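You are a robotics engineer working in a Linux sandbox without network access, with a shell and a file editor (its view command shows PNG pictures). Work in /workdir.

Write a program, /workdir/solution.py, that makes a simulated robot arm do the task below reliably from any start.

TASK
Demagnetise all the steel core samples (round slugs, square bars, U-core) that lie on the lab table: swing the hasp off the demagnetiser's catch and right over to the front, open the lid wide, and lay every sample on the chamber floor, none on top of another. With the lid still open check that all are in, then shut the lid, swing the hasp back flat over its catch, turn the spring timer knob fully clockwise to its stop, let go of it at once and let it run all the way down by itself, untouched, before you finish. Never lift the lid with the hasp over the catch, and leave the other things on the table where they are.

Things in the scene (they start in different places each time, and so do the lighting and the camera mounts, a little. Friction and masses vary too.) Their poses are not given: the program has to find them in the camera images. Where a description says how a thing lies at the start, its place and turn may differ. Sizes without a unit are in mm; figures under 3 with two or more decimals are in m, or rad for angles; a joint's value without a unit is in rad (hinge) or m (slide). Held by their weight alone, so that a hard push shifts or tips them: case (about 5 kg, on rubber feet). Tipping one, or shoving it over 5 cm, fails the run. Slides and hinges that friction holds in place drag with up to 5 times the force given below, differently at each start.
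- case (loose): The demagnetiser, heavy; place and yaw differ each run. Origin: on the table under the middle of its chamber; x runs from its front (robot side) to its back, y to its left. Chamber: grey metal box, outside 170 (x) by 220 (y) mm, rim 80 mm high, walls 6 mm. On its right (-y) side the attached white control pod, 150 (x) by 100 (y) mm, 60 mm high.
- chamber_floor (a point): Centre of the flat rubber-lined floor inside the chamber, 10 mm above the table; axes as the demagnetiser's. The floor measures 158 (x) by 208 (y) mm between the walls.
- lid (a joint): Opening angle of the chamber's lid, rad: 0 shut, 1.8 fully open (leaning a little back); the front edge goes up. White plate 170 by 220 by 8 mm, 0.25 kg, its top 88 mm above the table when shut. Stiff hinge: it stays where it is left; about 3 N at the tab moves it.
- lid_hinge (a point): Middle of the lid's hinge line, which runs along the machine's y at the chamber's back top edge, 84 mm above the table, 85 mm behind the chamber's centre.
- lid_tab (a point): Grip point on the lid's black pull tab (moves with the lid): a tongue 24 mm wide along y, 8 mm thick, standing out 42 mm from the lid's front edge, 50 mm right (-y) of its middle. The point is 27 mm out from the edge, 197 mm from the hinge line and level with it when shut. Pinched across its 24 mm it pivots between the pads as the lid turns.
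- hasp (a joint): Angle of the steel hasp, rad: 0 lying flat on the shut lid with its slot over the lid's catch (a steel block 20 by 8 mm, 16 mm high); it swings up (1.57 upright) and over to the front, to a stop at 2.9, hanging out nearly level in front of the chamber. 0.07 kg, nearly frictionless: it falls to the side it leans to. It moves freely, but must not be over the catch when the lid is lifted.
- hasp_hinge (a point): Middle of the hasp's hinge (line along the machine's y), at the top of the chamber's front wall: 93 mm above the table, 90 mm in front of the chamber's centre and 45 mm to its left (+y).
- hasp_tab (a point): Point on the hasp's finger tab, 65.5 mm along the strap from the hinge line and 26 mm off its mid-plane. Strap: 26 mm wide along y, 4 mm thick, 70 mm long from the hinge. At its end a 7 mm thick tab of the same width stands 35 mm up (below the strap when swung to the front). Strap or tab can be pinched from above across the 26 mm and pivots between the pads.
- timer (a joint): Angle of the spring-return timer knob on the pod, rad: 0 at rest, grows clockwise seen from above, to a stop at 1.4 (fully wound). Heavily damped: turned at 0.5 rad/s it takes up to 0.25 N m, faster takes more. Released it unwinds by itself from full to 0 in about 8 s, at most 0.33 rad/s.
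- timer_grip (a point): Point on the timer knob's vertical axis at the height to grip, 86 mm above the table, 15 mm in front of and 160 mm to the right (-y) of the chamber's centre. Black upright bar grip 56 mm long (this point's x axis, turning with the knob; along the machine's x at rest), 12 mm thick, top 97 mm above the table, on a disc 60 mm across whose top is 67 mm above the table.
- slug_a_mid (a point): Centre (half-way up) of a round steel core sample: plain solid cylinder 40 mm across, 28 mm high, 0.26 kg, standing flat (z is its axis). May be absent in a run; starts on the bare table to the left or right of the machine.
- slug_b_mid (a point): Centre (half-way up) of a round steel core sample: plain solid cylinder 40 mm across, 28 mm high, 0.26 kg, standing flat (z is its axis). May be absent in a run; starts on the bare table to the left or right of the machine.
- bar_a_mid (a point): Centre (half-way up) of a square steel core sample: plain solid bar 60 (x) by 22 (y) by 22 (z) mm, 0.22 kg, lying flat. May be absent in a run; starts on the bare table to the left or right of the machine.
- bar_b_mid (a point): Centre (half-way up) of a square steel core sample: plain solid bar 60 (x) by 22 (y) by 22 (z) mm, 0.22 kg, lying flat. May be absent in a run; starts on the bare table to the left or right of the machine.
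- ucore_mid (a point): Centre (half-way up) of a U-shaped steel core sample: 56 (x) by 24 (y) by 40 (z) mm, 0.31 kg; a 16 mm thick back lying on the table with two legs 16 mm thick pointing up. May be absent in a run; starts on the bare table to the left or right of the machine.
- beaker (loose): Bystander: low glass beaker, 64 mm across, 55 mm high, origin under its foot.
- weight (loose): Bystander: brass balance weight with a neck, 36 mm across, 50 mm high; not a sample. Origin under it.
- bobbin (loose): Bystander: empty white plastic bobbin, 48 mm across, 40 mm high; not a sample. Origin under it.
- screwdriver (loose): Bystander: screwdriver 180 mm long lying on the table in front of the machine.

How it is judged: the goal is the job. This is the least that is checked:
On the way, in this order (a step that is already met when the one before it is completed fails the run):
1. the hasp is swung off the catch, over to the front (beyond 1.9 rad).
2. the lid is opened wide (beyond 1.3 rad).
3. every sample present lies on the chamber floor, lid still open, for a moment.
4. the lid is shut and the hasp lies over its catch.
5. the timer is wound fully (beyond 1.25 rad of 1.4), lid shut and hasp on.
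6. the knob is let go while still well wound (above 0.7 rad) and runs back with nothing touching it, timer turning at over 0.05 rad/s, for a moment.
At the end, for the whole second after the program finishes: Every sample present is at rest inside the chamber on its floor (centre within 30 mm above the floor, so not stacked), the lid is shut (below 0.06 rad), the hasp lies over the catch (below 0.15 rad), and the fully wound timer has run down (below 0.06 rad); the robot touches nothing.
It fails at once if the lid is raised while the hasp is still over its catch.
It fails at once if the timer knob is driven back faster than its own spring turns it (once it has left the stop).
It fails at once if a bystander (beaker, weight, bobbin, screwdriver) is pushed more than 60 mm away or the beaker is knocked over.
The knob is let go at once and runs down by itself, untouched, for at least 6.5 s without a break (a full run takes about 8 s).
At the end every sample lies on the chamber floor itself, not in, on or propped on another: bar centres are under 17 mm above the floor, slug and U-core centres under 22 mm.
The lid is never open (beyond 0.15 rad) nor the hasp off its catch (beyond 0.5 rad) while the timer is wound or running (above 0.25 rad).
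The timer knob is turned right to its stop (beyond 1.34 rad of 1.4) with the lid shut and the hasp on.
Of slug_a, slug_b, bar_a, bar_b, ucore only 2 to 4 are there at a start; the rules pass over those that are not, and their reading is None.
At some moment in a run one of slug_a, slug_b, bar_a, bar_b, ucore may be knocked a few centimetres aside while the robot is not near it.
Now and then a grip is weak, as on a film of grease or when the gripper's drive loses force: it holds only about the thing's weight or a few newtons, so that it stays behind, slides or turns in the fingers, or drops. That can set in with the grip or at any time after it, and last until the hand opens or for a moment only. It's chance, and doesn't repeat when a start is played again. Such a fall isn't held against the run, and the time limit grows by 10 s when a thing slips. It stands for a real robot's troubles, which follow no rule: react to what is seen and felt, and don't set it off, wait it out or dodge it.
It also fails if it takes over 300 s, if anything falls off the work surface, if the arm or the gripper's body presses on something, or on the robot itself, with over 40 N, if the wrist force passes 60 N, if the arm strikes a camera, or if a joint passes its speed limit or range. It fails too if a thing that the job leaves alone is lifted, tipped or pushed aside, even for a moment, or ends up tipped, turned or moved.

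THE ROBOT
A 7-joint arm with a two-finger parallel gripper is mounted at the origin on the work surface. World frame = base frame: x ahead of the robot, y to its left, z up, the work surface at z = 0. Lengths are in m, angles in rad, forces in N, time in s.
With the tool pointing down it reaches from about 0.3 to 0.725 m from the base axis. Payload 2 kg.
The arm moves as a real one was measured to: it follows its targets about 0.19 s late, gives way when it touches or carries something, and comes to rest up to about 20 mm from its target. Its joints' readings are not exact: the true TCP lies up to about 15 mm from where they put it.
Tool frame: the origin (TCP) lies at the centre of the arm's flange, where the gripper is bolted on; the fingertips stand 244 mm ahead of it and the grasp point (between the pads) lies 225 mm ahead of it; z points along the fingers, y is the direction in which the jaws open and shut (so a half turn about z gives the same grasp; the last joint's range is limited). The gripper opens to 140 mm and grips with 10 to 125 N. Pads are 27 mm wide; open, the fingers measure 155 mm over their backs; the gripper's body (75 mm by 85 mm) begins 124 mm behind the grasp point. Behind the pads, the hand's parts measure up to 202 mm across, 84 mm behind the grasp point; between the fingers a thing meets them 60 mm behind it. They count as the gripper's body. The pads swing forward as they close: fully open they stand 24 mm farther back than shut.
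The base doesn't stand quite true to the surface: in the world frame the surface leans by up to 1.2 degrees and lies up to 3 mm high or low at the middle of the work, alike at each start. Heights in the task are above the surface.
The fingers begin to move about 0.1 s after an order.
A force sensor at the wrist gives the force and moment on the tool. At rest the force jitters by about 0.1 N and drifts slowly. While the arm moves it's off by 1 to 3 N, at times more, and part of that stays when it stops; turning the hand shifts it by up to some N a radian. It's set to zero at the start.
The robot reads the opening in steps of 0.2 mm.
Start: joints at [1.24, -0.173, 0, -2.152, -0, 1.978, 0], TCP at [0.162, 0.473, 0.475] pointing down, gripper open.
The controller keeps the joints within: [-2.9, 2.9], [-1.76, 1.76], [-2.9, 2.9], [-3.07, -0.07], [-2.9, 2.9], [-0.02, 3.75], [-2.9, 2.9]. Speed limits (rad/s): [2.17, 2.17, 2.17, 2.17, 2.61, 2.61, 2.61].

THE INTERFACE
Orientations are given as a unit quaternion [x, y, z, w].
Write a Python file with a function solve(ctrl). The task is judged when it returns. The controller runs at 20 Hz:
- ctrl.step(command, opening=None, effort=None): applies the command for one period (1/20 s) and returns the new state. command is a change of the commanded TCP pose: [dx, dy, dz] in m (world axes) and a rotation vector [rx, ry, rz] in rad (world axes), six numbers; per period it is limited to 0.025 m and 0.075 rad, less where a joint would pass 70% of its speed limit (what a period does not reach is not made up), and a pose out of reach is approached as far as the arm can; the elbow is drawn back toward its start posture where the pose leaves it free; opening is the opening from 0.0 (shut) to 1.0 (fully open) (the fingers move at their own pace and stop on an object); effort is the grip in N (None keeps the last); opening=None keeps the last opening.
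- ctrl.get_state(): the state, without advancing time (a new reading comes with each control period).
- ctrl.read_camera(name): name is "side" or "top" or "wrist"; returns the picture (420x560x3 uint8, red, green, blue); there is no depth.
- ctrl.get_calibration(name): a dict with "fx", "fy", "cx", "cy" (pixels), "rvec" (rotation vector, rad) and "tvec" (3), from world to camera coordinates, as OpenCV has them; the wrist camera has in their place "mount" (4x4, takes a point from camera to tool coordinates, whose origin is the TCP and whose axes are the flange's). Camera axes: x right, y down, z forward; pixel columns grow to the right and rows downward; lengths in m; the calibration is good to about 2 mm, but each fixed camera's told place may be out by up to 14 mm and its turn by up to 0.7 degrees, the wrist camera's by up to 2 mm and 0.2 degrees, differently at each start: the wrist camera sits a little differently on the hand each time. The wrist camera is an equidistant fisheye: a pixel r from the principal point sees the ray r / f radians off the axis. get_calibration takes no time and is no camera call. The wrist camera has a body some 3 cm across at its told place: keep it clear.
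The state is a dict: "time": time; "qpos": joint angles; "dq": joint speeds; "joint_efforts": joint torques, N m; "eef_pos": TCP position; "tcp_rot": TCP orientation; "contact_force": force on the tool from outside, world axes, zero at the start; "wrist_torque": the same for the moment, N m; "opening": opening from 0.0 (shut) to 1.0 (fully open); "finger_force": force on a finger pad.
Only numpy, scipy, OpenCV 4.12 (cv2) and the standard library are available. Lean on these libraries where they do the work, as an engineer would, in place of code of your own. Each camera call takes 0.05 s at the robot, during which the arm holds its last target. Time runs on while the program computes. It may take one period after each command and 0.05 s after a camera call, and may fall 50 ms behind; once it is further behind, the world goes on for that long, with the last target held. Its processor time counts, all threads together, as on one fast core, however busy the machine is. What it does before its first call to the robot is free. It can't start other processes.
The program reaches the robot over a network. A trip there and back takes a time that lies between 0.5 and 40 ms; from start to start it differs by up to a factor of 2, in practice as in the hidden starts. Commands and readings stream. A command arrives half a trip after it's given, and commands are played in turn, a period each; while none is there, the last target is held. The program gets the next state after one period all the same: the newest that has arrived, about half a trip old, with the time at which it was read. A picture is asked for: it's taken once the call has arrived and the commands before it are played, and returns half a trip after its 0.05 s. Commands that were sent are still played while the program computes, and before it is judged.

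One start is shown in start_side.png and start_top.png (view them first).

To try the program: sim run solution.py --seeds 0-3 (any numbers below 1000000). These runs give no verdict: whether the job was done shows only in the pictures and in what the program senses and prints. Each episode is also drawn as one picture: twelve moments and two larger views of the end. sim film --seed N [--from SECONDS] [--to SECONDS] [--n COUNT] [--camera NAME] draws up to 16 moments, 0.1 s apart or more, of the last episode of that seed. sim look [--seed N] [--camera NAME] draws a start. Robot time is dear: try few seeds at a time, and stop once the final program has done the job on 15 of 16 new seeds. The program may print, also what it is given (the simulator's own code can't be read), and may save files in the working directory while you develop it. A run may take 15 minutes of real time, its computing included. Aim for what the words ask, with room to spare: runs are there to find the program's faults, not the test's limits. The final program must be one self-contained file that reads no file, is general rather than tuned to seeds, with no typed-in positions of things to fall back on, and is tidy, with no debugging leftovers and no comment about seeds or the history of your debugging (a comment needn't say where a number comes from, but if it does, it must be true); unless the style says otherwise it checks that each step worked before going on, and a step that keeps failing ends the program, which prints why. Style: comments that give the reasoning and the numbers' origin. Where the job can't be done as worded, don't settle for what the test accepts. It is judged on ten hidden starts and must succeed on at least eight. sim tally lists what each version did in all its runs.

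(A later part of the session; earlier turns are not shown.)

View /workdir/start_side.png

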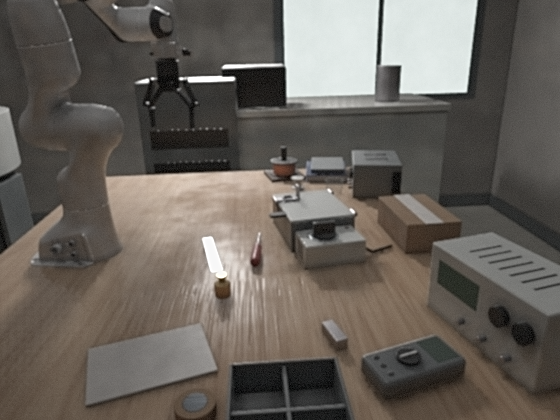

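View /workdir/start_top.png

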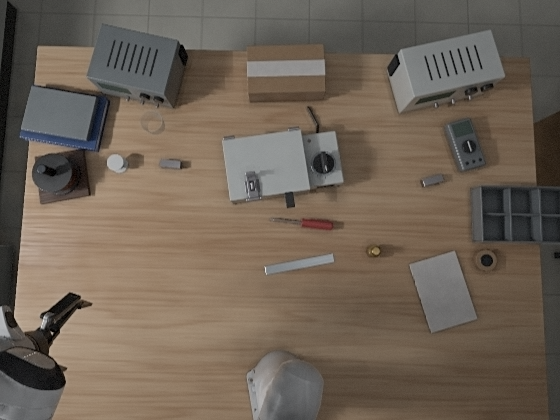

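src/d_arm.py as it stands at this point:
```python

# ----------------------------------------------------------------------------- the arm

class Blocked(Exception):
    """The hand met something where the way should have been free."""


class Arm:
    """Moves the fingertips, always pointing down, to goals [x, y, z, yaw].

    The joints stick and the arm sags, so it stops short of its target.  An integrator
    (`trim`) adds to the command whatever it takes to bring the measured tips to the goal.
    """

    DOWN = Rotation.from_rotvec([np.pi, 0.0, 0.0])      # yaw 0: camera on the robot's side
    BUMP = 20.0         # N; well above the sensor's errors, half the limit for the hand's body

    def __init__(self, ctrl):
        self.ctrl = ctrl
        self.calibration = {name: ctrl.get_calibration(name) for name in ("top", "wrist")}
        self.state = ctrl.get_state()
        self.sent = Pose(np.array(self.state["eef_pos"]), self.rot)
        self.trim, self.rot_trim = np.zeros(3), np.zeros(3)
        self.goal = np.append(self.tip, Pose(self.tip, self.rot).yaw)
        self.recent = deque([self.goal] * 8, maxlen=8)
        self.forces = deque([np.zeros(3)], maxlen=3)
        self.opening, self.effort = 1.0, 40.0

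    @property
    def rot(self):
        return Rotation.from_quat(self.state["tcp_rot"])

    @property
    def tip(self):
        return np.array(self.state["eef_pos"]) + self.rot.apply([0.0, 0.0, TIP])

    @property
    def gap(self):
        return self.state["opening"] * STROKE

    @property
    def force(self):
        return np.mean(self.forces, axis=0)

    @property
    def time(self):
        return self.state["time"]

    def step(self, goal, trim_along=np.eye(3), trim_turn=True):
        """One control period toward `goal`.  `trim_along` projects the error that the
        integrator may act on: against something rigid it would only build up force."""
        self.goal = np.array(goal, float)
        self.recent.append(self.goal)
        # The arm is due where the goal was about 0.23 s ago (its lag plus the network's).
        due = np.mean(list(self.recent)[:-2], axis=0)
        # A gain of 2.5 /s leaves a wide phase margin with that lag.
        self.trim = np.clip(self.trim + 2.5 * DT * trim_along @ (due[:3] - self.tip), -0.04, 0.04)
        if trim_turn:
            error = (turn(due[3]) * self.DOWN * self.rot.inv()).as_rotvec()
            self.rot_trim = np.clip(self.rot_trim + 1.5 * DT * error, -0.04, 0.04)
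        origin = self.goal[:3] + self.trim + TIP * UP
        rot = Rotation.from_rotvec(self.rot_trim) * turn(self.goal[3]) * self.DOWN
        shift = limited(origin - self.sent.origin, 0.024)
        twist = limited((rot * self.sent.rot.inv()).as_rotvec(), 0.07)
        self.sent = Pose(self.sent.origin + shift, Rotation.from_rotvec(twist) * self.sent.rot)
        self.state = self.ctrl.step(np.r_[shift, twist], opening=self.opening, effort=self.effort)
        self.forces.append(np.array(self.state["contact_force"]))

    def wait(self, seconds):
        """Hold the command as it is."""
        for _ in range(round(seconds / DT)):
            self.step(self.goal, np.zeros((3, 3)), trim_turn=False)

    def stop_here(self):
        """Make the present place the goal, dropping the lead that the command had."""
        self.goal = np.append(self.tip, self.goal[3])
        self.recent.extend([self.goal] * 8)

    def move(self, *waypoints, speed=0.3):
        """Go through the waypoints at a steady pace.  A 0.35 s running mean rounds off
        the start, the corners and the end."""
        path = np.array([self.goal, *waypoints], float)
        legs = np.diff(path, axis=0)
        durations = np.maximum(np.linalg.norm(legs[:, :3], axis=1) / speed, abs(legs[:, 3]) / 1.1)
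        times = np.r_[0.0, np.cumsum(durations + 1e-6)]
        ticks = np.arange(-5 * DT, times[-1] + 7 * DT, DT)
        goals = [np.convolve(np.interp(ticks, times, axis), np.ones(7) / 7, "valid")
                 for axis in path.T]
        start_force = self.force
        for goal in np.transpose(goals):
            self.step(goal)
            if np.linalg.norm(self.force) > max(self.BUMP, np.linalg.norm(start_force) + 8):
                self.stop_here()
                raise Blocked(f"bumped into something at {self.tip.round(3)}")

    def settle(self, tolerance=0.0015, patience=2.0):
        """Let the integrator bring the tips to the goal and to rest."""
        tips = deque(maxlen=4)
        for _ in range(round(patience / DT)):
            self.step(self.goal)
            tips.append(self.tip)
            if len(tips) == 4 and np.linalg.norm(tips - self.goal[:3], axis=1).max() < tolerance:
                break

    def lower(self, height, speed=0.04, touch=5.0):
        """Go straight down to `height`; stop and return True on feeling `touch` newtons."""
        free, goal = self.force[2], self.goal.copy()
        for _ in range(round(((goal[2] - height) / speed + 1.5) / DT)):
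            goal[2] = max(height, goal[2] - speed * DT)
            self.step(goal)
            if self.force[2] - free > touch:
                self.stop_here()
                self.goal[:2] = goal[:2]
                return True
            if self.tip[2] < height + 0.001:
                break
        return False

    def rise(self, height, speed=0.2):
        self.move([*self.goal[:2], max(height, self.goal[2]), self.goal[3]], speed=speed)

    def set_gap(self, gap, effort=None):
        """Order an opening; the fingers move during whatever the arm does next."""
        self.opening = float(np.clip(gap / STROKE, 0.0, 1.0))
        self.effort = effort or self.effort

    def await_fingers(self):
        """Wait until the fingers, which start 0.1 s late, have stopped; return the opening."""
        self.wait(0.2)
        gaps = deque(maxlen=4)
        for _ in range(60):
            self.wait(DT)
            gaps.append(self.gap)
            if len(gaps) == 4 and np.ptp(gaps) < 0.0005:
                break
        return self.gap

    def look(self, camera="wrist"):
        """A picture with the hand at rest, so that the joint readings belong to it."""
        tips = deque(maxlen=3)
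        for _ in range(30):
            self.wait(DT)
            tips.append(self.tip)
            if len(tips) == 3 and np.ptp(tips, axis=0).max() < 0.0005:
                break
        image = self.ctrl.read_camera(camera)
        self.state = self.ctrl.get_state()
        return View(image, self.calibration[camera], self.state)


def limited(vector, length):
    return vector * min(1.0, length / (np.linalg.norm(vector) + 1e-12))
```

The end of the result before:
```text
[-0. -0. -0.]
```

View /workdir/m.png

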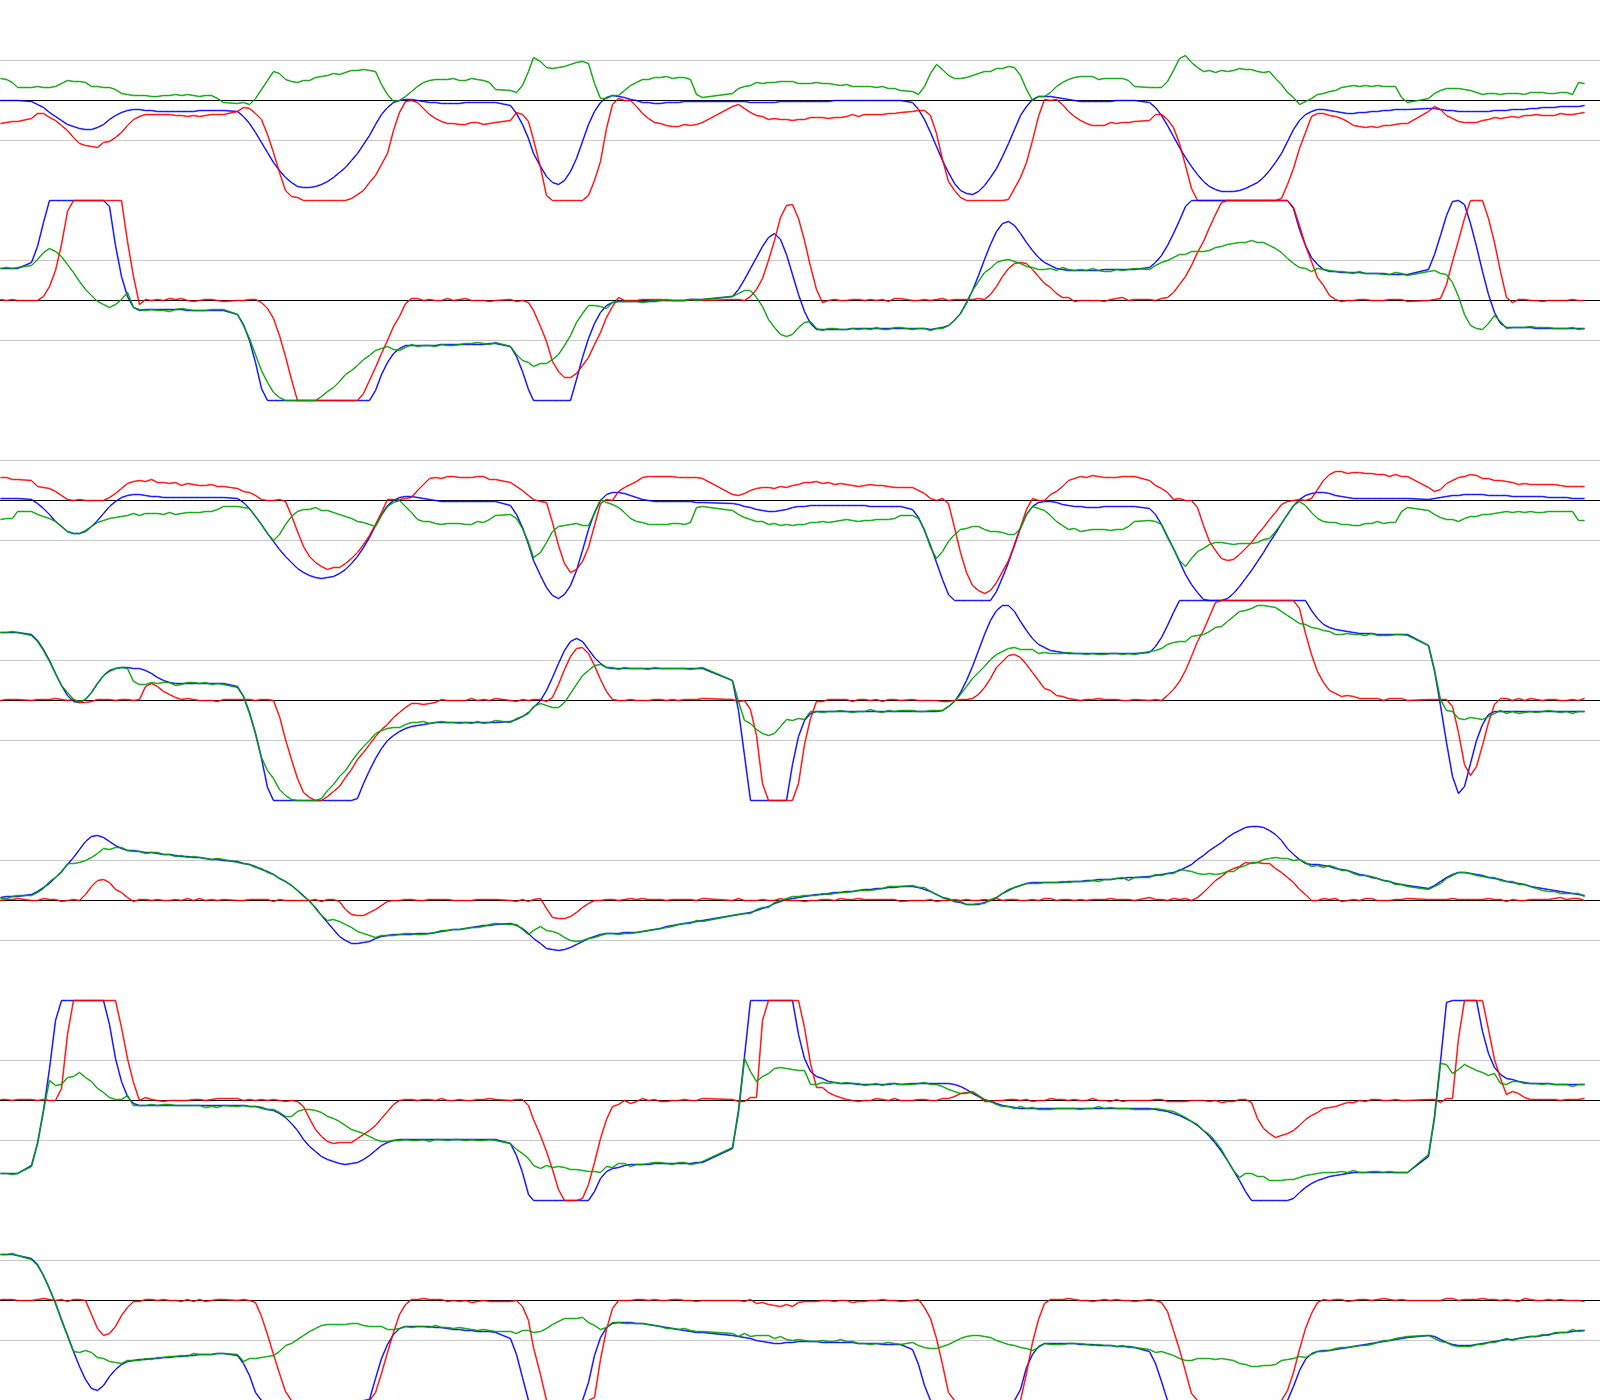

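```bash
cd /workdir; cat > id2.py <<'E'
exec(open('id.py').read().split("D=pickle")[0])
from scipy.optimize import least_squares
# reconstruct
rows=[]
D=pickle.load(open(glob.glob('d/ex1*')[0],'rb'))
for P,s in D['log']:
    if 3.3<s['time']<16.6: rows.append((P,R.from_euler('x',np.pi),s))
P=np.array([r[0] for r in rows]);S=[r[2] for r in rows]
T=np.array([s['time'] for s in S]);Q=np.array([s['qpos'] for s in S]);V=np.array([s['dq'] for s in S])
Js=np.array([fk(q)[1] for q in Q])
Acc=np.gradient(V,T,axis=0)
e=np.array([np.r_[p-s['eef_pos'],(r*R.from_quat(s['tcp_rot']).inv()).as_rotvec()] for p,r,s in rows])
Kq=np.array([40,30,50,25,35,25,10.])
for kx in (400,750):
  K=np.diag(Kq)+np.einsum('nij,i,nik->njk',Js,np.array([kx]*3+[15]*3),Js)
  tau=np.einsum('njk,nk->nj',K,np.einsum('nij,nj->ni',np.linalg.pinv(Js),e))
  Dm=np.diag([4,6,5,5,3,2,1.])+np.einsum('nij,i,nik->njk',Js,np.array([37]*3+[2]*3),Js)
  dv=np.einsum('njk,nk->nj',Dm,V); kv=np.einsum('njk,nk->nj',K,V)
  for j in range(7):
    m=abs(V[:,j])>.015
    X=np.c_[np.sign(V[m,j]),np.ones(m.sum()),kv[m,j],Acc[m,j]]
    y=tau[m,j]-dv[m,j]
    c=np.linalg.lstsq(X,y,rcond=None)[0]; st=abs(V).max(1)<.08
    print(kx,j,m.sum(),c,np.std(y-X@c).round(3),'rest range',tau[st,j].min().round(2),tau[st,j].max().round(2))
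E
python3 id2.py
```

```text
400 0 240 [ 0.0624 -0.0624  0.0822  3.8999] 0.855 rest range -5.31 0.76
400 1 110 [ 2.1276 -1.1767  0.0248  3.7589] 1.495 rest range -5.0 9.05
400 2 205 [ 0.284  -1.0055  0.0752  4.1309] 0.633 rest range -5.65 0.97
400 3 93 [1.6016 0.3249 0.0285 2.2693] 1.019 rest range -7.08 2.78
400 4 36 [0.4647 0.3652 0.2292 0.2896] 0.163 rest range -1.29 1.02
400 5 81 [ 0.8766 -0.0964  0.0535  0.0737] 0.172 rest range -1.25 0.76
400 6 94 [ 0.2655 -0.2655  0.0783  0.1447] 0.055 rest range -0.84 0.58
750 0 240 [ 0.2443 -0.2443  0.1247  6.8127] 1.478 rest range -9.54 1.05
750 1 110 [ 3.1057 -1.994   0.0776  6.269 ] 2.731 rest range -8.33 15.68
750 2 205 [ 0.2802 -1.5066  0.1179  6.904 ] 1.053 rest range -9.89 1.31
750 3 93 [2.253  0.6462 0.0813 3.779 ] 1.908 rest range -11.9 4.63
750 4 36 [0.3963 0.5657 0.2377 0.4212] 0.287 rest range -1.72 1.01
750 5 81 [ 0.7326 -0.0528  0.1512 -0.1831] 0.356 rest range -1.2 1.11
750 6 94 [ 0.2655 -0.2655  0.0783  0.1447] 0.055 rest range -0.84 0.58
```

```bash
cd /workdir; cat > id3.py <<'E'
exec(open('id.py').read().split("D=pickle")[0])
from collections import deque
D=pickle.load(open('d/r66157.pk','rb'));L=D['log']
DOWN=R.from_rotvec([np.pi,0,0]);rt=np.zeros(3);rec=deque([L[0][0]]*8,maxlen=8);prev=L[0][2];E=[];S=[];N=[]
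for g,t,s,n,o in L:
    rec.append(g);due=np.mean(list(rec)[:-2],0)
    if n!='wait': rt=np.clip(rt+1.5*.05*(R.from_rotvec([0,0,due[3]])*DOWN*R.from_quat(prev['tcp_rot']).inv()).as_rotvec(),-.04,.04)
    Rc=R.from_rotvec(rt)*R.from_rotvec([0,0,g[3]])*DOWN
    E.append(np.r_[g[:3]+t+[0,0,.244]-s['eef_pos'],(Rc*R.from_quat(s['tcp_rot']).inv()).as_rotvec()]);S.append(s);N.append(n);prev=s
e=np.array(E);N=np.array(N)
T=np.array([s['time'] for s in S]);Q=np.array([s['qpos'] for s in S]);V=np.array([s['dq'] for s in S])
Js=np.array([fk(q)[1] for q in Q]);Acc=np.gradient(V,T,axis=0)
Kq=np.array([40,30,50,25,35,25,10.])
for kx in (200,400,750):
  K=np.diag(Kq)+np.einsum('nij,i,nik->njk',Js,np.array([kx]*3+[15]*3),Js)
  tau=np.einsum('njk,nk->nj',K,np.einsum('nij,nj->ni',np.linalg.pinv(Js),e))
  kv=np.einsum('njk,nk->nj',K,V)
  for j in range(7):
    m=(abs(V[:,j])>.01)&(abs(V).max(1)<.25)&(N!='swing')&(T<41)&(abs(Acc).max(1)<.8)
    X=np.c_[np.sign(V[m,j]),np.ones(m.sum()),kv[m,j]]
    y=tau[m,j]
    c=np.linalg.lstsq(X,y,rcond=None)[0]
    print(kx,j,m.sum(),(V[m,j]>0).sum(),c,np.std(y-X@c).round(3))
E
python3 id3.py
```

```text
200 0 132 0 [-0.0837  0.0837  0.3454] 0.726
200 1 160 72 [ 0.9075 -0.5769  0.1596] 0.568
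200 2 137 132 [ 0.2987 -0.951   0.1926] 0.708
200 3 145 54 [0.8949 0.3518 0.0859] 0.291
200 4 32 29 [ 0.8549 -0.2271 -0.3212] 0.111
200 5 87 56 [ 0.7083 -0.1692  0.1701] 0.143
200 6 25 10 [0.5508 0.0706 0.0097] 0.053
400 0 132 0 [ 0.0541 -0.0541  0.3442] 1.231
400 1 160 72 [ 1.1252 -0.8891  0.1827] 0.906
400 2 137 132 [ 0.3444 -1.336   0.225 ] 1.175
400 3 145 54 [1.1738 0.5946 0.1182] 0.436
400 4 32 29 [ 0.7388 -0.147  -0.2751] 0.094
400 5 87 56 [ 0.737  -0.158   0.1568] 0.117
400 6 25 10 [0.5508 0.0706 0.0097] 0.053
750 0 132 0 [ 0.298  -0.298   0.3391] 2.135
750 1 160 72 [ 1.5342 -1.428   0.1962] 1.539
750 2 137 132 [ 0.4572 -1.9854  0.2466] 2.007
750 3 145 54 [1.6685 1.022  0.1387] 0.746
750 4 32 29 [ 0.5403 -0.0172 -0.1845] 0.076
750 5 87 56 [ 0.7312 -0.1442  0.1765] 0.161
750 6 25 10 [0.5508 0.0706 0.0097] 0.053
```

```bash
cd /workdir; python3 - <<'E'
s=open('src/d_arm.py').read()
s=s.replace('''class Arm:
''','''# The arm is a Franka Panda: its published modified Denavit-Hartenberg table (a, d, alpha)
# reproduces the TCP readings.
LINKS = [(0, 0.333, 0), (0, 0, -np.pi / 2), (0, 0.316, np.pi / 2), (0.0825, 0, np.pi / 2),
         (-0.0825, 0.384, -np.pi / 2), (0, 0, np.pi / 2), (0.088, 0.107, np.pi / 2)]
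# Springs of a common Panda joint-plus-Cartesian impedance controller, and the friction
# (N m) that explains this arm's logged tracking errors with them, taken about 20 % low
# because making up for too much friction would set the arm hunting.
JOINT_SPRING = np.diag([40.0, 30.0, 50.0, 25.0, 35.0, 25.0, 10.0])
TCP_SPRING = np.diag([400.0, 400.0, 400.0, 15.0, 15.0, 15.0])
FRICTION = np.array([0.4, 0.9, 0.4, 0.95, 0.55, 0.6, 0.42])


def jacobian(joints):
    frame, origins, axes = np.eye(4), [], []
    for (a, d, alpha), q in zip(LINKS, joints):
        c, s, ca, sa = np.cos(q), np.sin(q), np.cos(alpha), np.sin(alpha)
        frame = frame @ [[c, -s, 0, a], [s * ca, c * ca, -sa, -sa * d],
                         [s * sa, c * sa, ca, ca * d], [0, 0, 0, 1]]
        origins.append(frame[:3, 3])
        axes.append(frame[:3, 2])
    return np.hstack([np.cross(axes, origins[-1] - np.array(origins)), axes]).T


class Arm:
''')
s=s.replace('''        self.recent = deque''','''        self.wanted = np.r_[self.goal[:3], 0.0, 0.0, self.goal[3]]
        self.sliding = np.zeros(7)      # -1 to 1: the way each joint was last asked to turn
        self.recent = deque''')
s=s.replace('''        origin = self.goal[:3] + self.trim + TIP * UP
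        rot = Rotation.from_rotvec(self.rot_trim) * turn(self.goal[3]) * self.DOWN
''','''        lead = self.friction_lead()
        origin = self.goal[:3] + self.trim + lead[:3] + TIP * UP
        rot = Rotation.from_rotvec(self.rot_trim + lead[3:]) * turn(self.goal[3]) * self.DOWN
''')
s=s.replace('''    def wait(self''','''    def friction_lead(self):
        """The offset of the command whose spring force just meets the joints' friction."""
        wanted = np.r_[self.goal[:3] + self.trim, self.rot_trim + self.goal[3] * UP]
        jac = jacobian(self.state["qpos"])
        asked = np.linalg.lstsq(jac, wanted - self.wanted, rcond=None)[0]
        self.wanted = wanted
        # Friction is taken to reverse over 0.008 rad of asked travel.
        self.sliding = np.clip(self.sliding + asked / 0.004, -1, 1)
        spring = JOINT_SPRING + jac.T @ TCP_SPRING @ jac
        return jac @ np.linalg.solve(spring, FRICTION * self.sliding)

    def wait(self''')
open('src/d_arm.py','w').write(s)
E
cat > src/x_test.py <<'E'
def solve(ctrl):
    global FRICTION
    arm=Arm(ctrl);F0=FRICTION.copy()
    arm.look('top')
    for k,pts in ((0,([.45,.3,.2,0.5],[.55,-.3,.2,-1.])),(1,([.45,.3,.2,0.5],[.55,-.3,.2,-1.],[.5,0,.25,0]))):
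      FRICTION=F0*k
      for p in pts:
        arm.move(p);t=arm.time;arm.settle();print(k,p,'settle',round(arm.time-t,2),(arm.tip-p[:3])*1e3);arm.look()
        n=len(ctrl.D['log'])
        def dev():
            e=np.array([s['eef_pos']+Rotation.from_quat(s['tcp_rot']).apply([0,0,TIP])-g[:3] for g,_,s,_,_ in ctrl.D['log'][n:]])[::4]*1e3
            print('   x',e[:,0].round(),'\n   y',e[:,1].round())
        arm.lower(p[2]-.08,.05);arm.wait(.5);dev();print('   z',(arm.tip[2]-p[2]+.08)*1e3);arm.look()
        n=len(ctrl.D['log']);arm.rise(p[2],.08);dev()
E
cat src/a_head.py src/b_view.py src/d_arm.py src/x_test.py dev.py > run.py; sim run run.py --seeds 4
```

```text
seed 4: ran (41.02 s)
  peaks (forces smoothed over 0.04 s; joint_speed as a share of its limit): {'wrist_N': 2.13, 'joint_speed': 0.3}
  printed:
    0 [0.45, 0.3, 0.2, 0.5] settle 2.0 [-0.5918  0.9249  1.5477]
       x [-0. -2. -8. -8. -4.  1.  3.  3.  2.  0.  0.  0.] 
       y [ 1. -0. -4. -4. -2.  0.  1.  2.  1.  0.  0.  0.]
       z -1.6473957363514895
       x [ 0.  0.  1.  5.  4.  0. -3.] 
       y [ 0.  0.  1.  4.  3.  1. -1.]
    0 [0.55, -0.3, 0.2, -1.0] settle 2.0 [-1.7593  0.113   0.2056]
       x [-2. -3. -6. -5. -3. -0.  1.  1.  1. -0.  0.  0.] 
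       y [ 1.  1.  3.  3.  1. -1. -2. -1. -1. -0. -0. -0.]
       z -1.8111684553420577
       x [ 0.  0.  1.  6.  4.  0. -3.] 
       y [-0. -0. -1. -3. -2.  0.  1.]
    1 [0.45, 0.3, 0.2, 0.5] settle 1.45 [ 0.2289 -0.4435  0.4066]
       x [-0. -0. -1. -1. -1. -0.  0.  0. -0. -1. -1. -0.] 
       y [-1. -1. -1. -0.  0.  0.  0.  0. -0. -0. -0. -0.]
       z -2.2264534478244196
       x [-0. -0.  2.  3.  2.  0. -1.] 
       y [-0. -0.  1.  1. -0. -1. -0.]
    1 [0.55, -0.3, 0.2, -1.0] settle 2.0 [-0.2162  0.1295  0.7468]
       x [-1.  0.  0.  0. -0. -0. -0. -0.  0. -0. -1. -1.] 
       y [-1. -1. -0.  1.  1.  0. -0.  0.  0.  0. -0. -0.]
       z -2.3740014588037734
       x [-1. -1.  2.  2.  2.  0. -1.] 
       y [-0. -1. -2. -2. -1.  1.  1.]
    1 [0.5, 0, 0.25, 0] settle 1.75 [ 0.1869 -0.3719  0.3204]
       x [ 0.  1. -0. -1. -1. -0. -0. -0. -0. -1. -1. -1.] 
       y [ 0. -0. -1. -0. -0.  0.  0.  0. -0.  0.  0.  0.]
       z -2.0285601431305893
       x [-1. -0.  2.  2.  1. -0. -1.] 
       y [ 0.  0.  0.  0. -0. -0. -0.]
    REC 98066
seed 4 drawn, picture: /workdir/pics/film_3_4.png
1 run
```

```bash
cd /workdir; cat > src/x_test.py <<'E'
def solve(ctrl):
    arm=Arm(ctrl)
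    m=spot_machine(arm.look('top'));print(m.origin,m.yaw)
    for p in ([.49,.36,.24,0],[.60,.30,.24,0],np.r_[m.world([.07,.04,.21]),m.yaw],np.r_[m.world([.05,-.08,.17]),m.yaw],[.6,-.33,.24,0],[.49,-.39,.24,0]):
        arm.move(p);arm.look()
E
cat src/a_head.py src/b_view.py src/d_arm.py src/x_test.py dev.py > run.py; sim run run.py --seeds 4,6,9,11,13,16,18,21 | grep -v "peaks\|drawn\|printed"
```

```text
seed 4: ran (12.13 s, 0.13 s of it while the program computed)
    [0.566 0.14  0.   ] -0.15999999999999945
    REC 98066
seed 6: ran (12.11 s, 0.13 s of it while the program computed)
    [ 0.58  -0.094  0.   ] -0.029999999999999374
    REC 76389
seed 9: ran (11.97 s, 0.13 s of it while the program computed)
    [0.554 0.066 0.   ] 0.10000000000000074
    REC 63712
seed 11: ran (12.09 s, 0.13 s of it while the program computed)
    [ 0.57  -0.074  0.   ] -0.15999999999999945
    REC 53819
seed 13: ran (12.03 s, 0.15 s of it while the program computed)
    [ 0.598 -0.018  0.   ] -0.07999999999999942
    REC 59674
seed 16: ran (12.07 s, 0.11 s of it while the program computed)
    [0.59  0.092 0.   ] -0.04999999999999937
    REC 47850
seed 18: ran (12.09 s, 0.12 s of it while the program computed)
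    [0.628 0.06  0.   ] -0.15999999999999945
    REC 78709
seed 21: ran (12.12 s, 0.12 s of it while the program computed)
    [0.576 0.138 0.   ] -0.14999999999999944
    REC 19228
8 run
```

```bash
cd /workdir; cat > t3.py <<'E'
import pickle
exec(open('src/a_head.py').read()+open('src/b_view.py').read())
rows=[]
for tag in '98066 76389 63712 53819 59674 47850 78709 19228'.split():
    D=pickle.load(open(f'd/r{tag}.pk','rb'));V=[View(im,D['cal'][n],s) for n,im,s in D['shots']]
    r=[]
    for v in (V[2],V[5]):
        r.append(v.image[20:300,70:490,::-1]); r.append(cv2.cvtColor(np.uint8(np.clip(60+v.warmth*350,0,255)*(.5+.5*v.free))[20:300,70:490],cv2.COLOR_GRAY2BGR))
    rows.append(np.hstack(r))
cv2.imwrite('m.png',np.vstack(rows[:4]));cv2.imwrite('m2.png',np.vstack(rows[4:]))
E
python3 t3.py
```

View /workdir/m.png

View /workdir/m2.png

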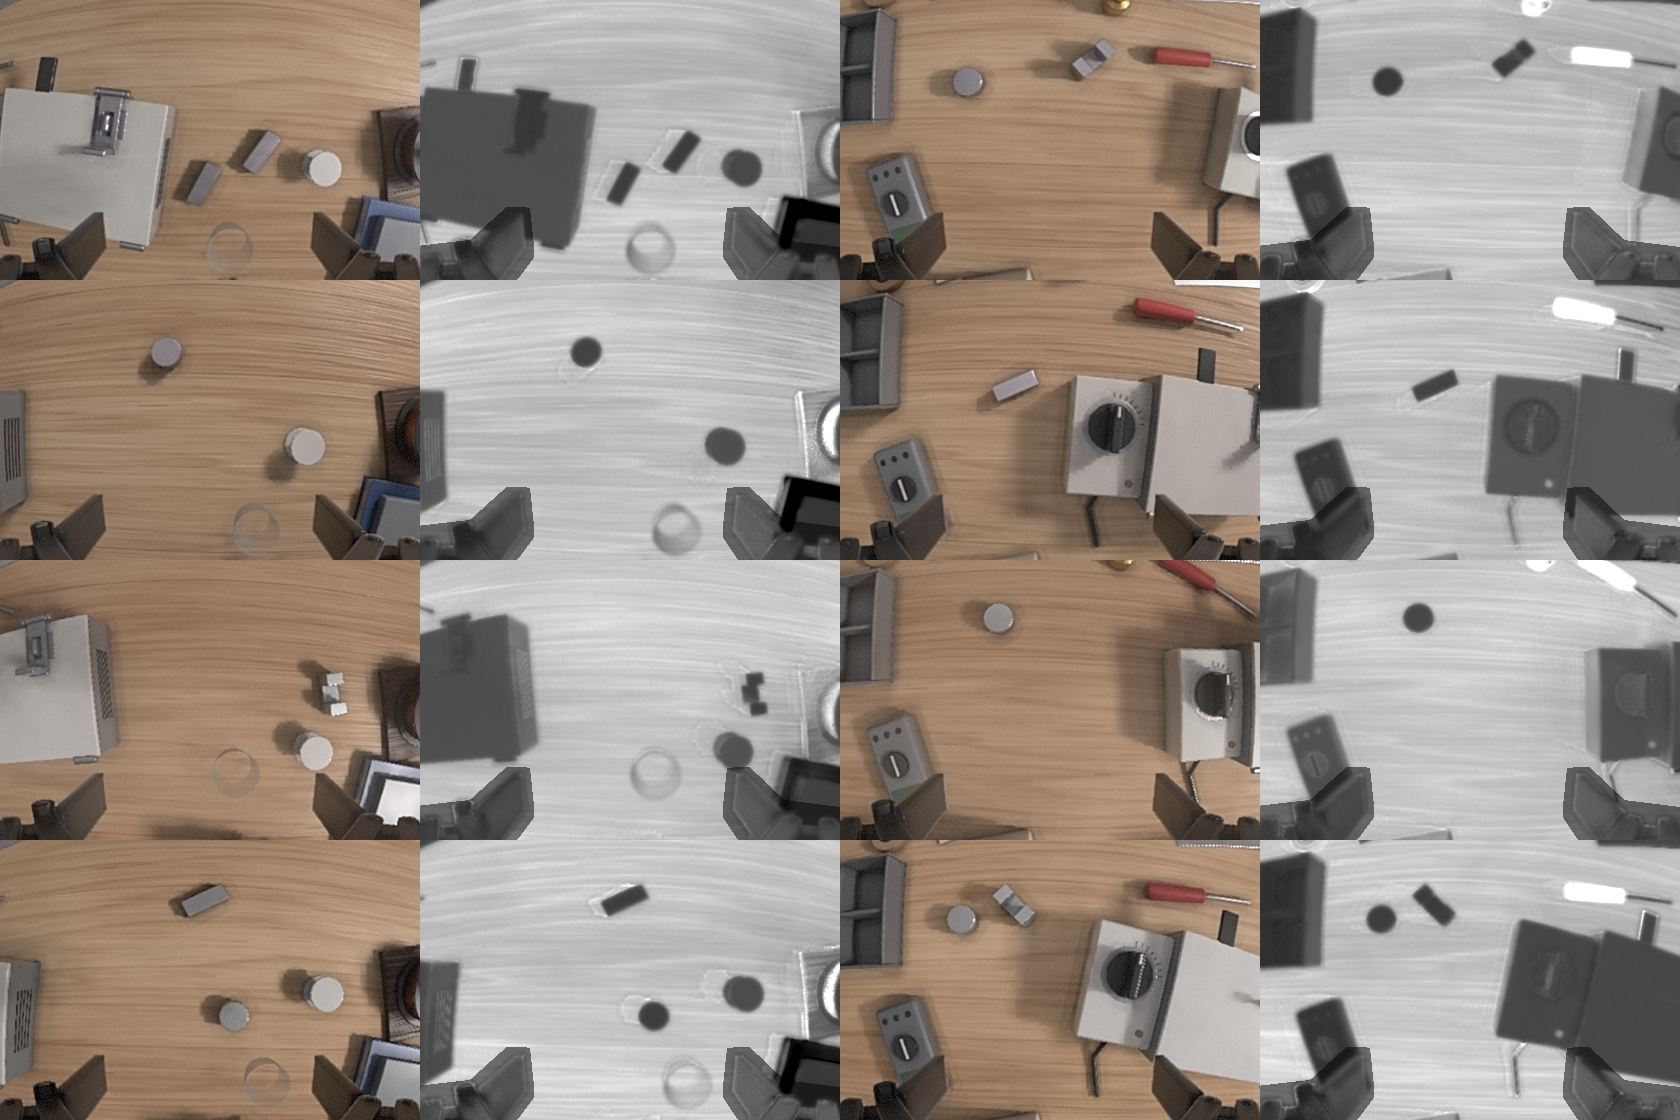

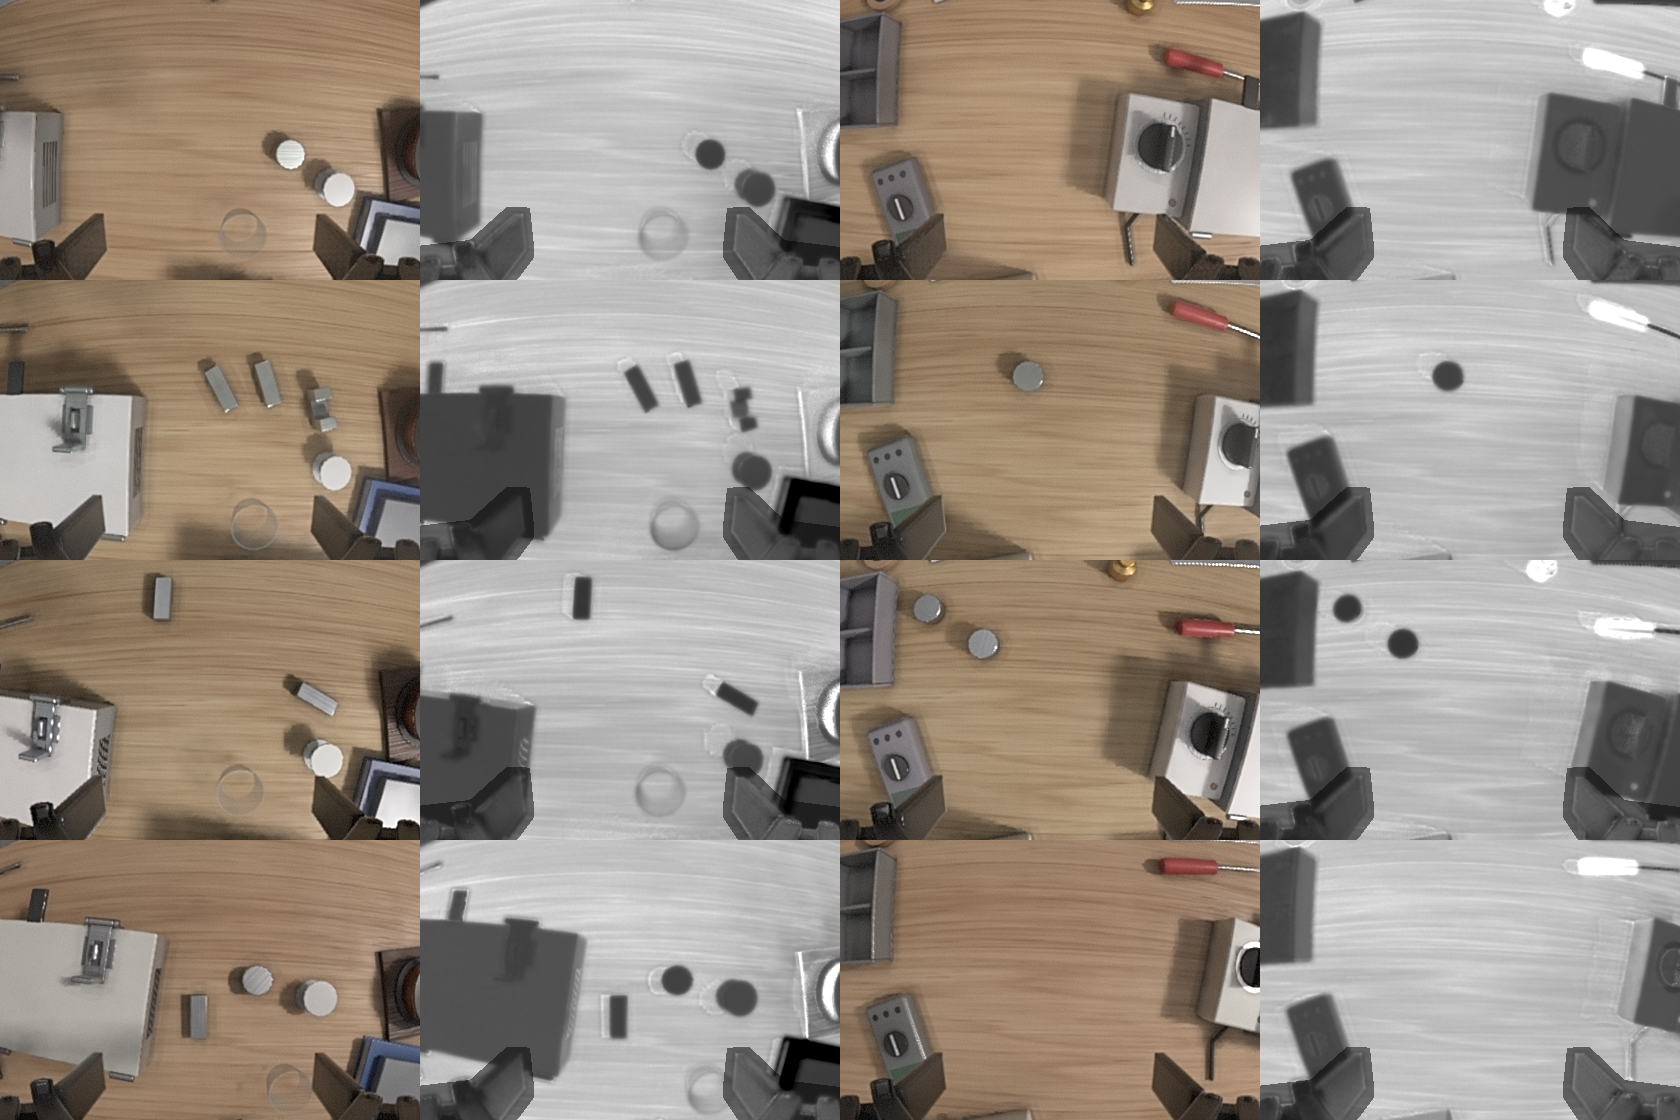

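```bash
cd /workdir; cat > src/c_samples.py <<'E'

# ----------------------------------------------------------------------------- the samples
# Polished steel mirrors the ceiling on its upward faces and the wood on its sides, so on
# the table a sample shows as the grey patch of its upward faces.  Only those are modelled.

@dataclass(frozen=True)
class Shape:
    """One way that a thing can rest; its long side lies along its x."""
    kind: str
    length: float
    width: float
    height: float
    faces: tuple            # upward faces: (centre x, centre y, length, width, height)
    round: bool = False
    fallen: bool = False    # only expected after a drop
    allowed: bool = True    # False: its centre is too high to be left like that


def block(kind, length, width, height, **flags):
    return Shape(kind, length, width, height, ((0, 0, length, width, height),), **flags)


SHAPES = [
    block("slug", 0.040, 0.040, 0.028, round=True),
    block("bar", 0.060, 0.022, 0.022),
    Shape("U-core", 0.056, 0.024, 0.040, ((-0.02, 0, 0.016, 0.024, 0.040),
                                          (0.02, 0, 0.016, 0.024, 0.040),
                                          (0, 0, 0.028, 0.024, 0.016))),
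    # Not a sample; modelled so that it is not taken for a slug.
    Shape("bobbin", 0.048, 0.048, 0.040, ((0, 0, 0.048, 0.048, 0.040),
                                          (0, 0, 0.046, 0.046, 0.004)), round=True),
    # On its side a slug mirrors the ceiling only within 45 degrees of its crest.
    Shape("slug", 0.040, 0.028, 0.040, ((0, 0, 0.029, 0.028, 0.035),), fallen=True),
    Shape("U-core", 0.056, 0.040, 0.024, ((0, -0.012, 0.056, 0.016, 0.024),
                                          (-0.02, 0, 0.016, 0.040, 0.024),
                                          (0.02, 0, 0.016, 0.040, 0.024)), fallen=True),
    block("U-core", 0.056, 0.024, 0.040, fallen=True),
    block("U-core", 0.040, 0.024, 0.056, fallen=True, allowed=False),
    block("bar", 0.022, 0.022, 0.060, fallen=True, allowed=False),
]


def outline_distance(x, y, length, width, is_round=False):
    """Signed distance from a centred rectangle or disc; negative inside."""
    if is_round:
        return np.hypot(x, y) - length / 2
    dx, dy = abs(x) - length / 2, abs(y) - width / 2
    return np.hypot(np.maximum(dx, 0), np.maximum(dy, 0)) + np.minimum(np.maximum(dx, dy), 0)


@dataclass
class Thing:
    shape: Shape
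    foot: np.ndarray        # under its middle
    yaw: float
    match: float = 0.0      # share of the picture's variance around it that it explains

    def flat(self, points):
        """x and y of world points in the thing's own axes."""
        dx, dy = points[..., 0] - self.foot[0], points[..., 1] - self.foot[1]
        c, s = np.cos(self.yaw), np.sin(self.yaw)
        return c * dx + s * dy, c * dy - s * dx

    def distance(self, points):
        """Level distance of world points from its footprint."""
        shape = self.shape
        return outline_distance(*self.flat(points), shape.length, shape.width, shape.round)

    def face_distance(self, eye, rays):
        """By how much each ray misses the nearest upward face; negative if it hits."""
        misses = []
        for cx, cy, length, width, height in self.shape.faces:
            reach = (self.foot[2] + height - eye[2]) / rays[:, 2]
            x, y = self.flat(eye + rays * reach[:, None])
            misses.append(outline_distance(x - cx, y - cy, length, width, self.shape.round))
        return np.min(misses, axis=0)


@dataclass
class Evidence:
    """A view, with how much each pixel looks like steel (0 to 1) and whether it counts."""
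    view: View
    steel: np.ndarray
    valid: np.ndarray


def table_evidence(view, machine):
    valid = view.free.copy()
    for x, (y0, y1), top in ((HALF_X, (-HALF_Y, HALF_Y), LID_TOP),
                             (POD_HALF_X, (POD_END, -HALF_Y), POD_TOP)):
        rims = np.concatenate([rectangle(-x, x, y0, y1, z, 0.01)[:, 0] for z in (0.0, top)])
        outline = view.project(machine.world(rims))
        cv2.fillConvexPoly(valid, cv2.convexHull(np.int32(outline)), 0)
    wood = np.median(view.warmth[valid > 0])    # most of any view is bare table
    return Evidence(view, np.clip(1 - view.warmth / wood, 0, 1).astype(np.float32), valid)


def fit_thing(evidence, guess, height_doubt):
    """Fit place, height and yaw so that the blurred upward faces match the steel maps."""
    def placed(p):
        return Thing(guess.shape, guess.foot + p[:3], guess.yaw + p[3])

    def pixels_near(thing):
        bands = []
        for e in evidence:
            col, row = np.int32(e.view.project(thing.foot + thing.shape.height * UP))
            rows, cols = np.mgrid[max(row - 60, 0):min(row + 60, e.valid.shape[0]),
                                  max(col - 60, 0):min(col + 60, e.valid.shape[1])]
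            keep = (e.valid[rows, cols] > 0) & ((rows + cols) % 2 == 0)
            rows, cols = rows[keep], cols[keep]
            rays = e.view.rays(np.c_[cols, rows])
            near = thing.face_distance(e.view.pose.origin, rays) < 0.007
            if near.sum() > 120:
                bands.append((e.view.pose.origin, rays[near], e.steel[rows, cols][near]))
        return bands

    def misfit(p, bands):
        thing, errors = placed(p), []
        for eye, rays, steel in bands:
            # The edges are chamfered by about 0.5 mm and blurred over about a pixel.
            model = 0.5 - 0.5 * np.tanh((thing.face_distance(eye, rays) + 0.0005) / 0.0016)
            model -= model.mean()
            gain = np.clip(model @ steel / (model @ model + 1e-9), 0.5, 1.2)
            errors.append(steel - steel.mean() - gain * model)
        return np.concatenate(errors + [[p[2] / height_doubt]])

    p = np.zeros(4)
    for _ in range(2):      # the second round takes its pixels around the better pose
        bands = pixels_near(placed(p))
        if not bands:
            return guess
        result = least_squares(misfit, p, args=(bands,), x_scale=[0.002, 0.002, 0.004, 0.1],
                               max_nfev=8, ftol=1e-3)
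        p = result.x
    thing = placed(p)
    thing.match = 1 - 2 * result.cost / (sum(s.var() * len(s) for _, _, s in bands) + 1e-9)
    return thing


def find_things(evidence, centre, radius, shapes, height_doubt=0.006, least_match=0.75):
    """The things that stand within `radius` of `centre` on the surface at its height.

    Template matching in a plan view proposes places; at each, the shapes that scored
    well are fitted in all views, and the one that explains the pictures best is kept.
    """
    cell, border = 0.0025, 0.045
    span = radius + border
    grid = plan_grid((centre[0] - span, centre[0] + span), (centre[1] - span, centre[1] + span),
                     centre[2] + 0.028, cell)
    seen = [sample(e.valid, e.view.project(grid)) for e in evidence]
    plan = sum(sample(e.steel, e.view.project(grid)) * s for e, s in zip(evidence, seen))
    plan = np.float32(plan / np.maximum(sum(seen), 0.5))
    patch = plan_grid((-border, border + cell / 2), (-border, border + cell / 2), 0.0, cell)
    scores, poses = [], []
    for shape in shapes:
        for yaw in [0.0] if shape.round else np.arange(0, np.pi, np.pi / 12):
            distance = Thing(shape, np.zeros(3), yaw).distance(patch)
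            inside, ring = distance < -0.001, (distance > 0.002) & (distance < 0.009)
            template = np.float32(inside / inside.sum() - ring / ring.sum())
            scores.append(cv2.filter2D(plan, -1, template))
            poses.append((shape, yaw))
    scores = np.array(scores)
    best = scores.max(axis=0) * (np.linalg.norm(grid[..., :2] - centre[:2], axis=-1) < radius)
    things = []
    while best.max() > 0.35:
        row, col = np.unravel_index(best.argmax(), best.shape)
        foot = np.append(grid[row, col, :2], centre[2])
        here = scores[:, row - 2:row + 3, col - 2:col + 3].max(axis=(1, 2))
        guesses = {}
        for index in np.argsort(-here):
            shape, yaw = poses[index]
            if here[index] > 0.6 * here.max():
                guesses.setdefault(shape, yaw)
        fits = [fit_thing(evidence, Thing(shape, foot, yaw + half_turn), height_doubt)
                for shape, yaw in guesses.items()
                for half_turn in ([0, np.pi] if shape.faces[0][1] else [0])]
        # A fallen shape has to be clearly better than the usual one.
        thing = max(fits, key=lambda fit: fit.match - 0.02 * fit.shape.fallen)
        best[np.linalg.norm(grid[..., :2] - foot[:2], axis=-1) < 0.02] = 0
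        if DEBUG: print('   cand',foot,here.max().round(2),[(f.shape.kind,int(f.shape.fallen),round(float(f.match),2),round((f.foot[2]-centre[2])*1e3)) for f in fits]) #DBG
        if thing.match > least_match and abs(thing.foot[2] - centre[2]) < 2.5 * height_doubt:
            best[thing.distance(grid) < 0.010] = 0
            things.append(thing)
    return things

E
cat > t4.py <<'E'
import pickle,time
DEBUG=1
exec(open('src/a_head.py').read()+open('src/b_view.py').read()+open('src/c_samples.py').read())
np.set_printoptions(precision=3,suppress=True,linewidth=200)
for tag in '98066 76389 63712 53819 59674 47850 78709 19228'.split()[1:]:
    D=pickle.load(open(f'd/r{tag}.pk','rb'));V=[View(im,D['cal'][n],s) for n,im,s in D['shots']]
    m=spot_machine(V[0]);m=fit_level(V[3],m,.04);a=fit_edges(V[3:4],m,SHUT_EDGES);b=fit_edges(V[4:5],a,SHUT_EDGES);m=fit_edges(V[3:5],a,SHUT_EDGES)
    print(tag,a.origin,b.origin,m.origin,m.rot.as_rotvec(),edge_score(V[3:5],m,SHUT_EDGES))
    for vs,c in((V[1:3],[.5,.35]),(V[5:7],[.5,-.37])):
        t=time.time()
        T=find_things([table_evidence(v,m) for v in vs],np.r_[c,m.origin[2]],.27,[s for s in SHAPES if not s.fallen],.008)
        print('  ',round(time.time()-t,2),[(x.shape.kind,x.foot) for x in T])
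E
python3 t4.py
```

```text
76389 [ 0.588 -0.101  0.009] [ 0.588 -0.102  0.007] [ 0.588 -0.102  0.008] [-0.008 -0.018 -0.065] 0.8713996393217457
   cand [0.473 0.243 0.008] 0.86 [('slug', 0, 0.98, 1), ('bobbin', 0, 0.58, -20), ('U-core', 0, 0.21, -11)]
   cand [0.598 0.43  0.008] 0.56 [('bobbin', 0, 0.96, 5), ('U-core', 0, 0.22, -8), ('bar', 0, 0.25, -1), ('slug', 0, -0.79, 6)]
   cand [0.653 0.553 0.008] 0.45 [('bar', 0, 0.35, 4), ('U-core', 0, -0.24, 1), ('bobbin', 0, 0.42, 8), ('slug', 0, -0.02, 4)]
   cand [0.693 0.538 0.008] 0.45 [('U-core', 0, -1.37, -1), ('bar', 0, -0.76, 0), ('bobbin', 0, 0.38, 4), ('slug', 0, -1.62, 3)]
   cand [0.668 0.535 0.008] 0.41 [('bar', 0, 0.32, 4), ('U-core', 0, 0.01, 1), ('bobbin', 0, 0.21, 6), ('slug', 0, -0.7, 2)]
   0.55 [('slug', array([0.472, 0.243, 0.009])), ('bobbin', array([0.596, 0.429, 0.012]))]
   cand [ 0.51  -0.388  0.008] 0.78 [('bar', 0, 0.95, -4), ('U-core', 0, 0.77, -10)]
   cand [ 0.683 -0.525  0.008] 0.58 [('U-core', 0, -1.06, 0), ('bar', 0, -0.51, 1), ('bobbin', 0, 0.04, 0), ('slug', 0, -4.06, 1)]
   cand [ 0.47  -0.118  0.008] 0.49 [('U-core', 0, 0.26, -2), ('bar', 0, 0.64, 21), ('slug', 0, 0.39, 11), ('bobbin', 0, 0.12, 1)]
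   cand [ 0.623 -0.588  0.008] 0.47 [('bar', 0, -0.05, 2), ('U-core', 0, 0.21, 3), ('bobbin', 0, 0.36, 12), ('slug', 0, -0.3, 3)]
   cand [ 0.34  -0.155  0.008] 0.47 [('U-core', 0, 0.29, -24), ('slug', 0, 0.27, -19), ('bar', 0, 0.64, -19), ('bobbin', 0, 0.32, -12)]
   cand [ 0.598 -0.55   0.008] 0.44 [('U-core', 0, -0.41, 1), ('bar', 0, 0.26, 4), ('bobbin', 0, 0.46, 24), ('slug', 0, -0.09, 4)]
   cand [ 0.328 -0.578  0.008] 0.53 [('slug', 0, 0.57, -11), ('U-core', 0, -0.15, -4), ('bar', 0, 0.25, -1), ('bobbin', 0, 0.11, -9)]
   cand [ 0.605 -0.578  0.008] 0.43 [('U-core', 0, 0.1, 2), ('bar', 0, -0.21, 3), ('slug', 0, -0.21, 4), ('bobbin', 0, 0.49, 14)]
   cand [ 0.665 -0.58   0.008] 0.43 [('bar', 0, -0.27, 3), ('U-core', 0, -0.13, 4), ('slug', 0, -0.59, 7), ('bobbin', 0, -0.03, 25)]
   cand [ 0.665 -0.515  0.008] 0.45 [('U-core', 0, -0.35, -2), ('bar', 0, -0.02, 6), ('bobbin', 0, 0.36, 17)]
   cand [ 0.608 -0.533  0.008] 0.41 [('U-core', 0, 0.02, 1), ('bar', 0, 0.3, 11), ('slug', 0, 0.13, 15), ('bobbin', 0, 0.21, 30)]
   cand [ 0.68  -0.56   0.008] 0.4 [('bar', 0, -1.47, 4), ('U-core', 0, -0.56, 1), ('bobbin', 0, -0.35, 21), ('slug', 0, -3.08, 5)]
   cand [ 0.295 -0.395  0.008] 0.36 [('U-core', 0, -0.04, 4), ('bar', 0, -0.05, 5), ('bobbin', 0, 0.08, 12), ('slug', 0, -0.77, 4)]
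   1.24 [('bar', array([ 0.511, -0.389,  0.004]))]
63712 [0.547 0.052 0.008] [0.547 0.052 0.006] [0.547 0.052 0.007] [-0.006 -0.011  0.082] 0.8522470034594346
   cand [0.553 0.473 0.007] 0.63 [('U-core', 0, 0.87, 0), ('bar', 0, 0.63, 10), ('bobbin', 0, 0.24, 1), ('slug', 0, 0.2, -5)]
   cand [0.638 0.45  0.007] 0.51 [('bobbin', 0, 0.92, 4), ('U-core', 0, 0.09, -11), ('bar', 0, 0.05, -4), ('slug', 0, -0.2, 10)]
   cand [0.69  0.54  0.007] 0.44 [('U-core', 0, -3.76, -1), ('bar', 0, -2.07, 1), ('slug', 0, -5.03, 2), ('bobbin', 0, -0.07, 7)]
   cand [0.67  0.535 0.007] 0.37 [('bar', 0, -0.08, 3), ('U-core', 0, -1.01, 1), ('bobbin', 0, -0.28, 6)]
   0.45 [('U-core', array([0.549, 0.471, 0.008])), ('bobbin', array([0.63 , 0.445, 0.012]))]
   cand [ 0.453 -0.4    0.007] 0.81 [('slug', 0, 0.94, -4), ('bobbin', 0, 0.64, -23), ('U-core', 0, 0.21, -8)]
   cand [ 0.688 -0.523  0.007] 0.49 [('U-core', 0, -3.13, -4), ('bar', 0, -1.47, 0), ('slug', 0, -7.43, -1), ('bobbin', 0, 0.11, 6)]
   cand [ 0.295 -0.393  0.007] 0.39 [('U-core', 0, 0.01, 4), ('bar', 0, 0.1, 6), ('bobbin', 0, 0.23, 13), ('slug', 0, -0.45, 5)]
   cand [ 0.313 -0.403  0.007] 0.39 [('U-core', 0, -0.04, 5), ('bar', 0, 0.09, 6), ('slug', 0, -0.41, 5), ('bobbin', 0, 0.1, 12)]
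Traceback (most recent call last):
  File "/workdir/t4.py", line 11, in <module>
    T=find_things([table_evidence(v,m) for v in vs],np.r_[c,m.origin[2]],.27,[s for s in SHAPES if not s.fallen],.008)
  File "<string>", line 519, in find_things
  File "<string>", line 474, in fit_thing
  File "<string>", line 452, in pixels_near
ValueError: negative dimensions are not allowed
```

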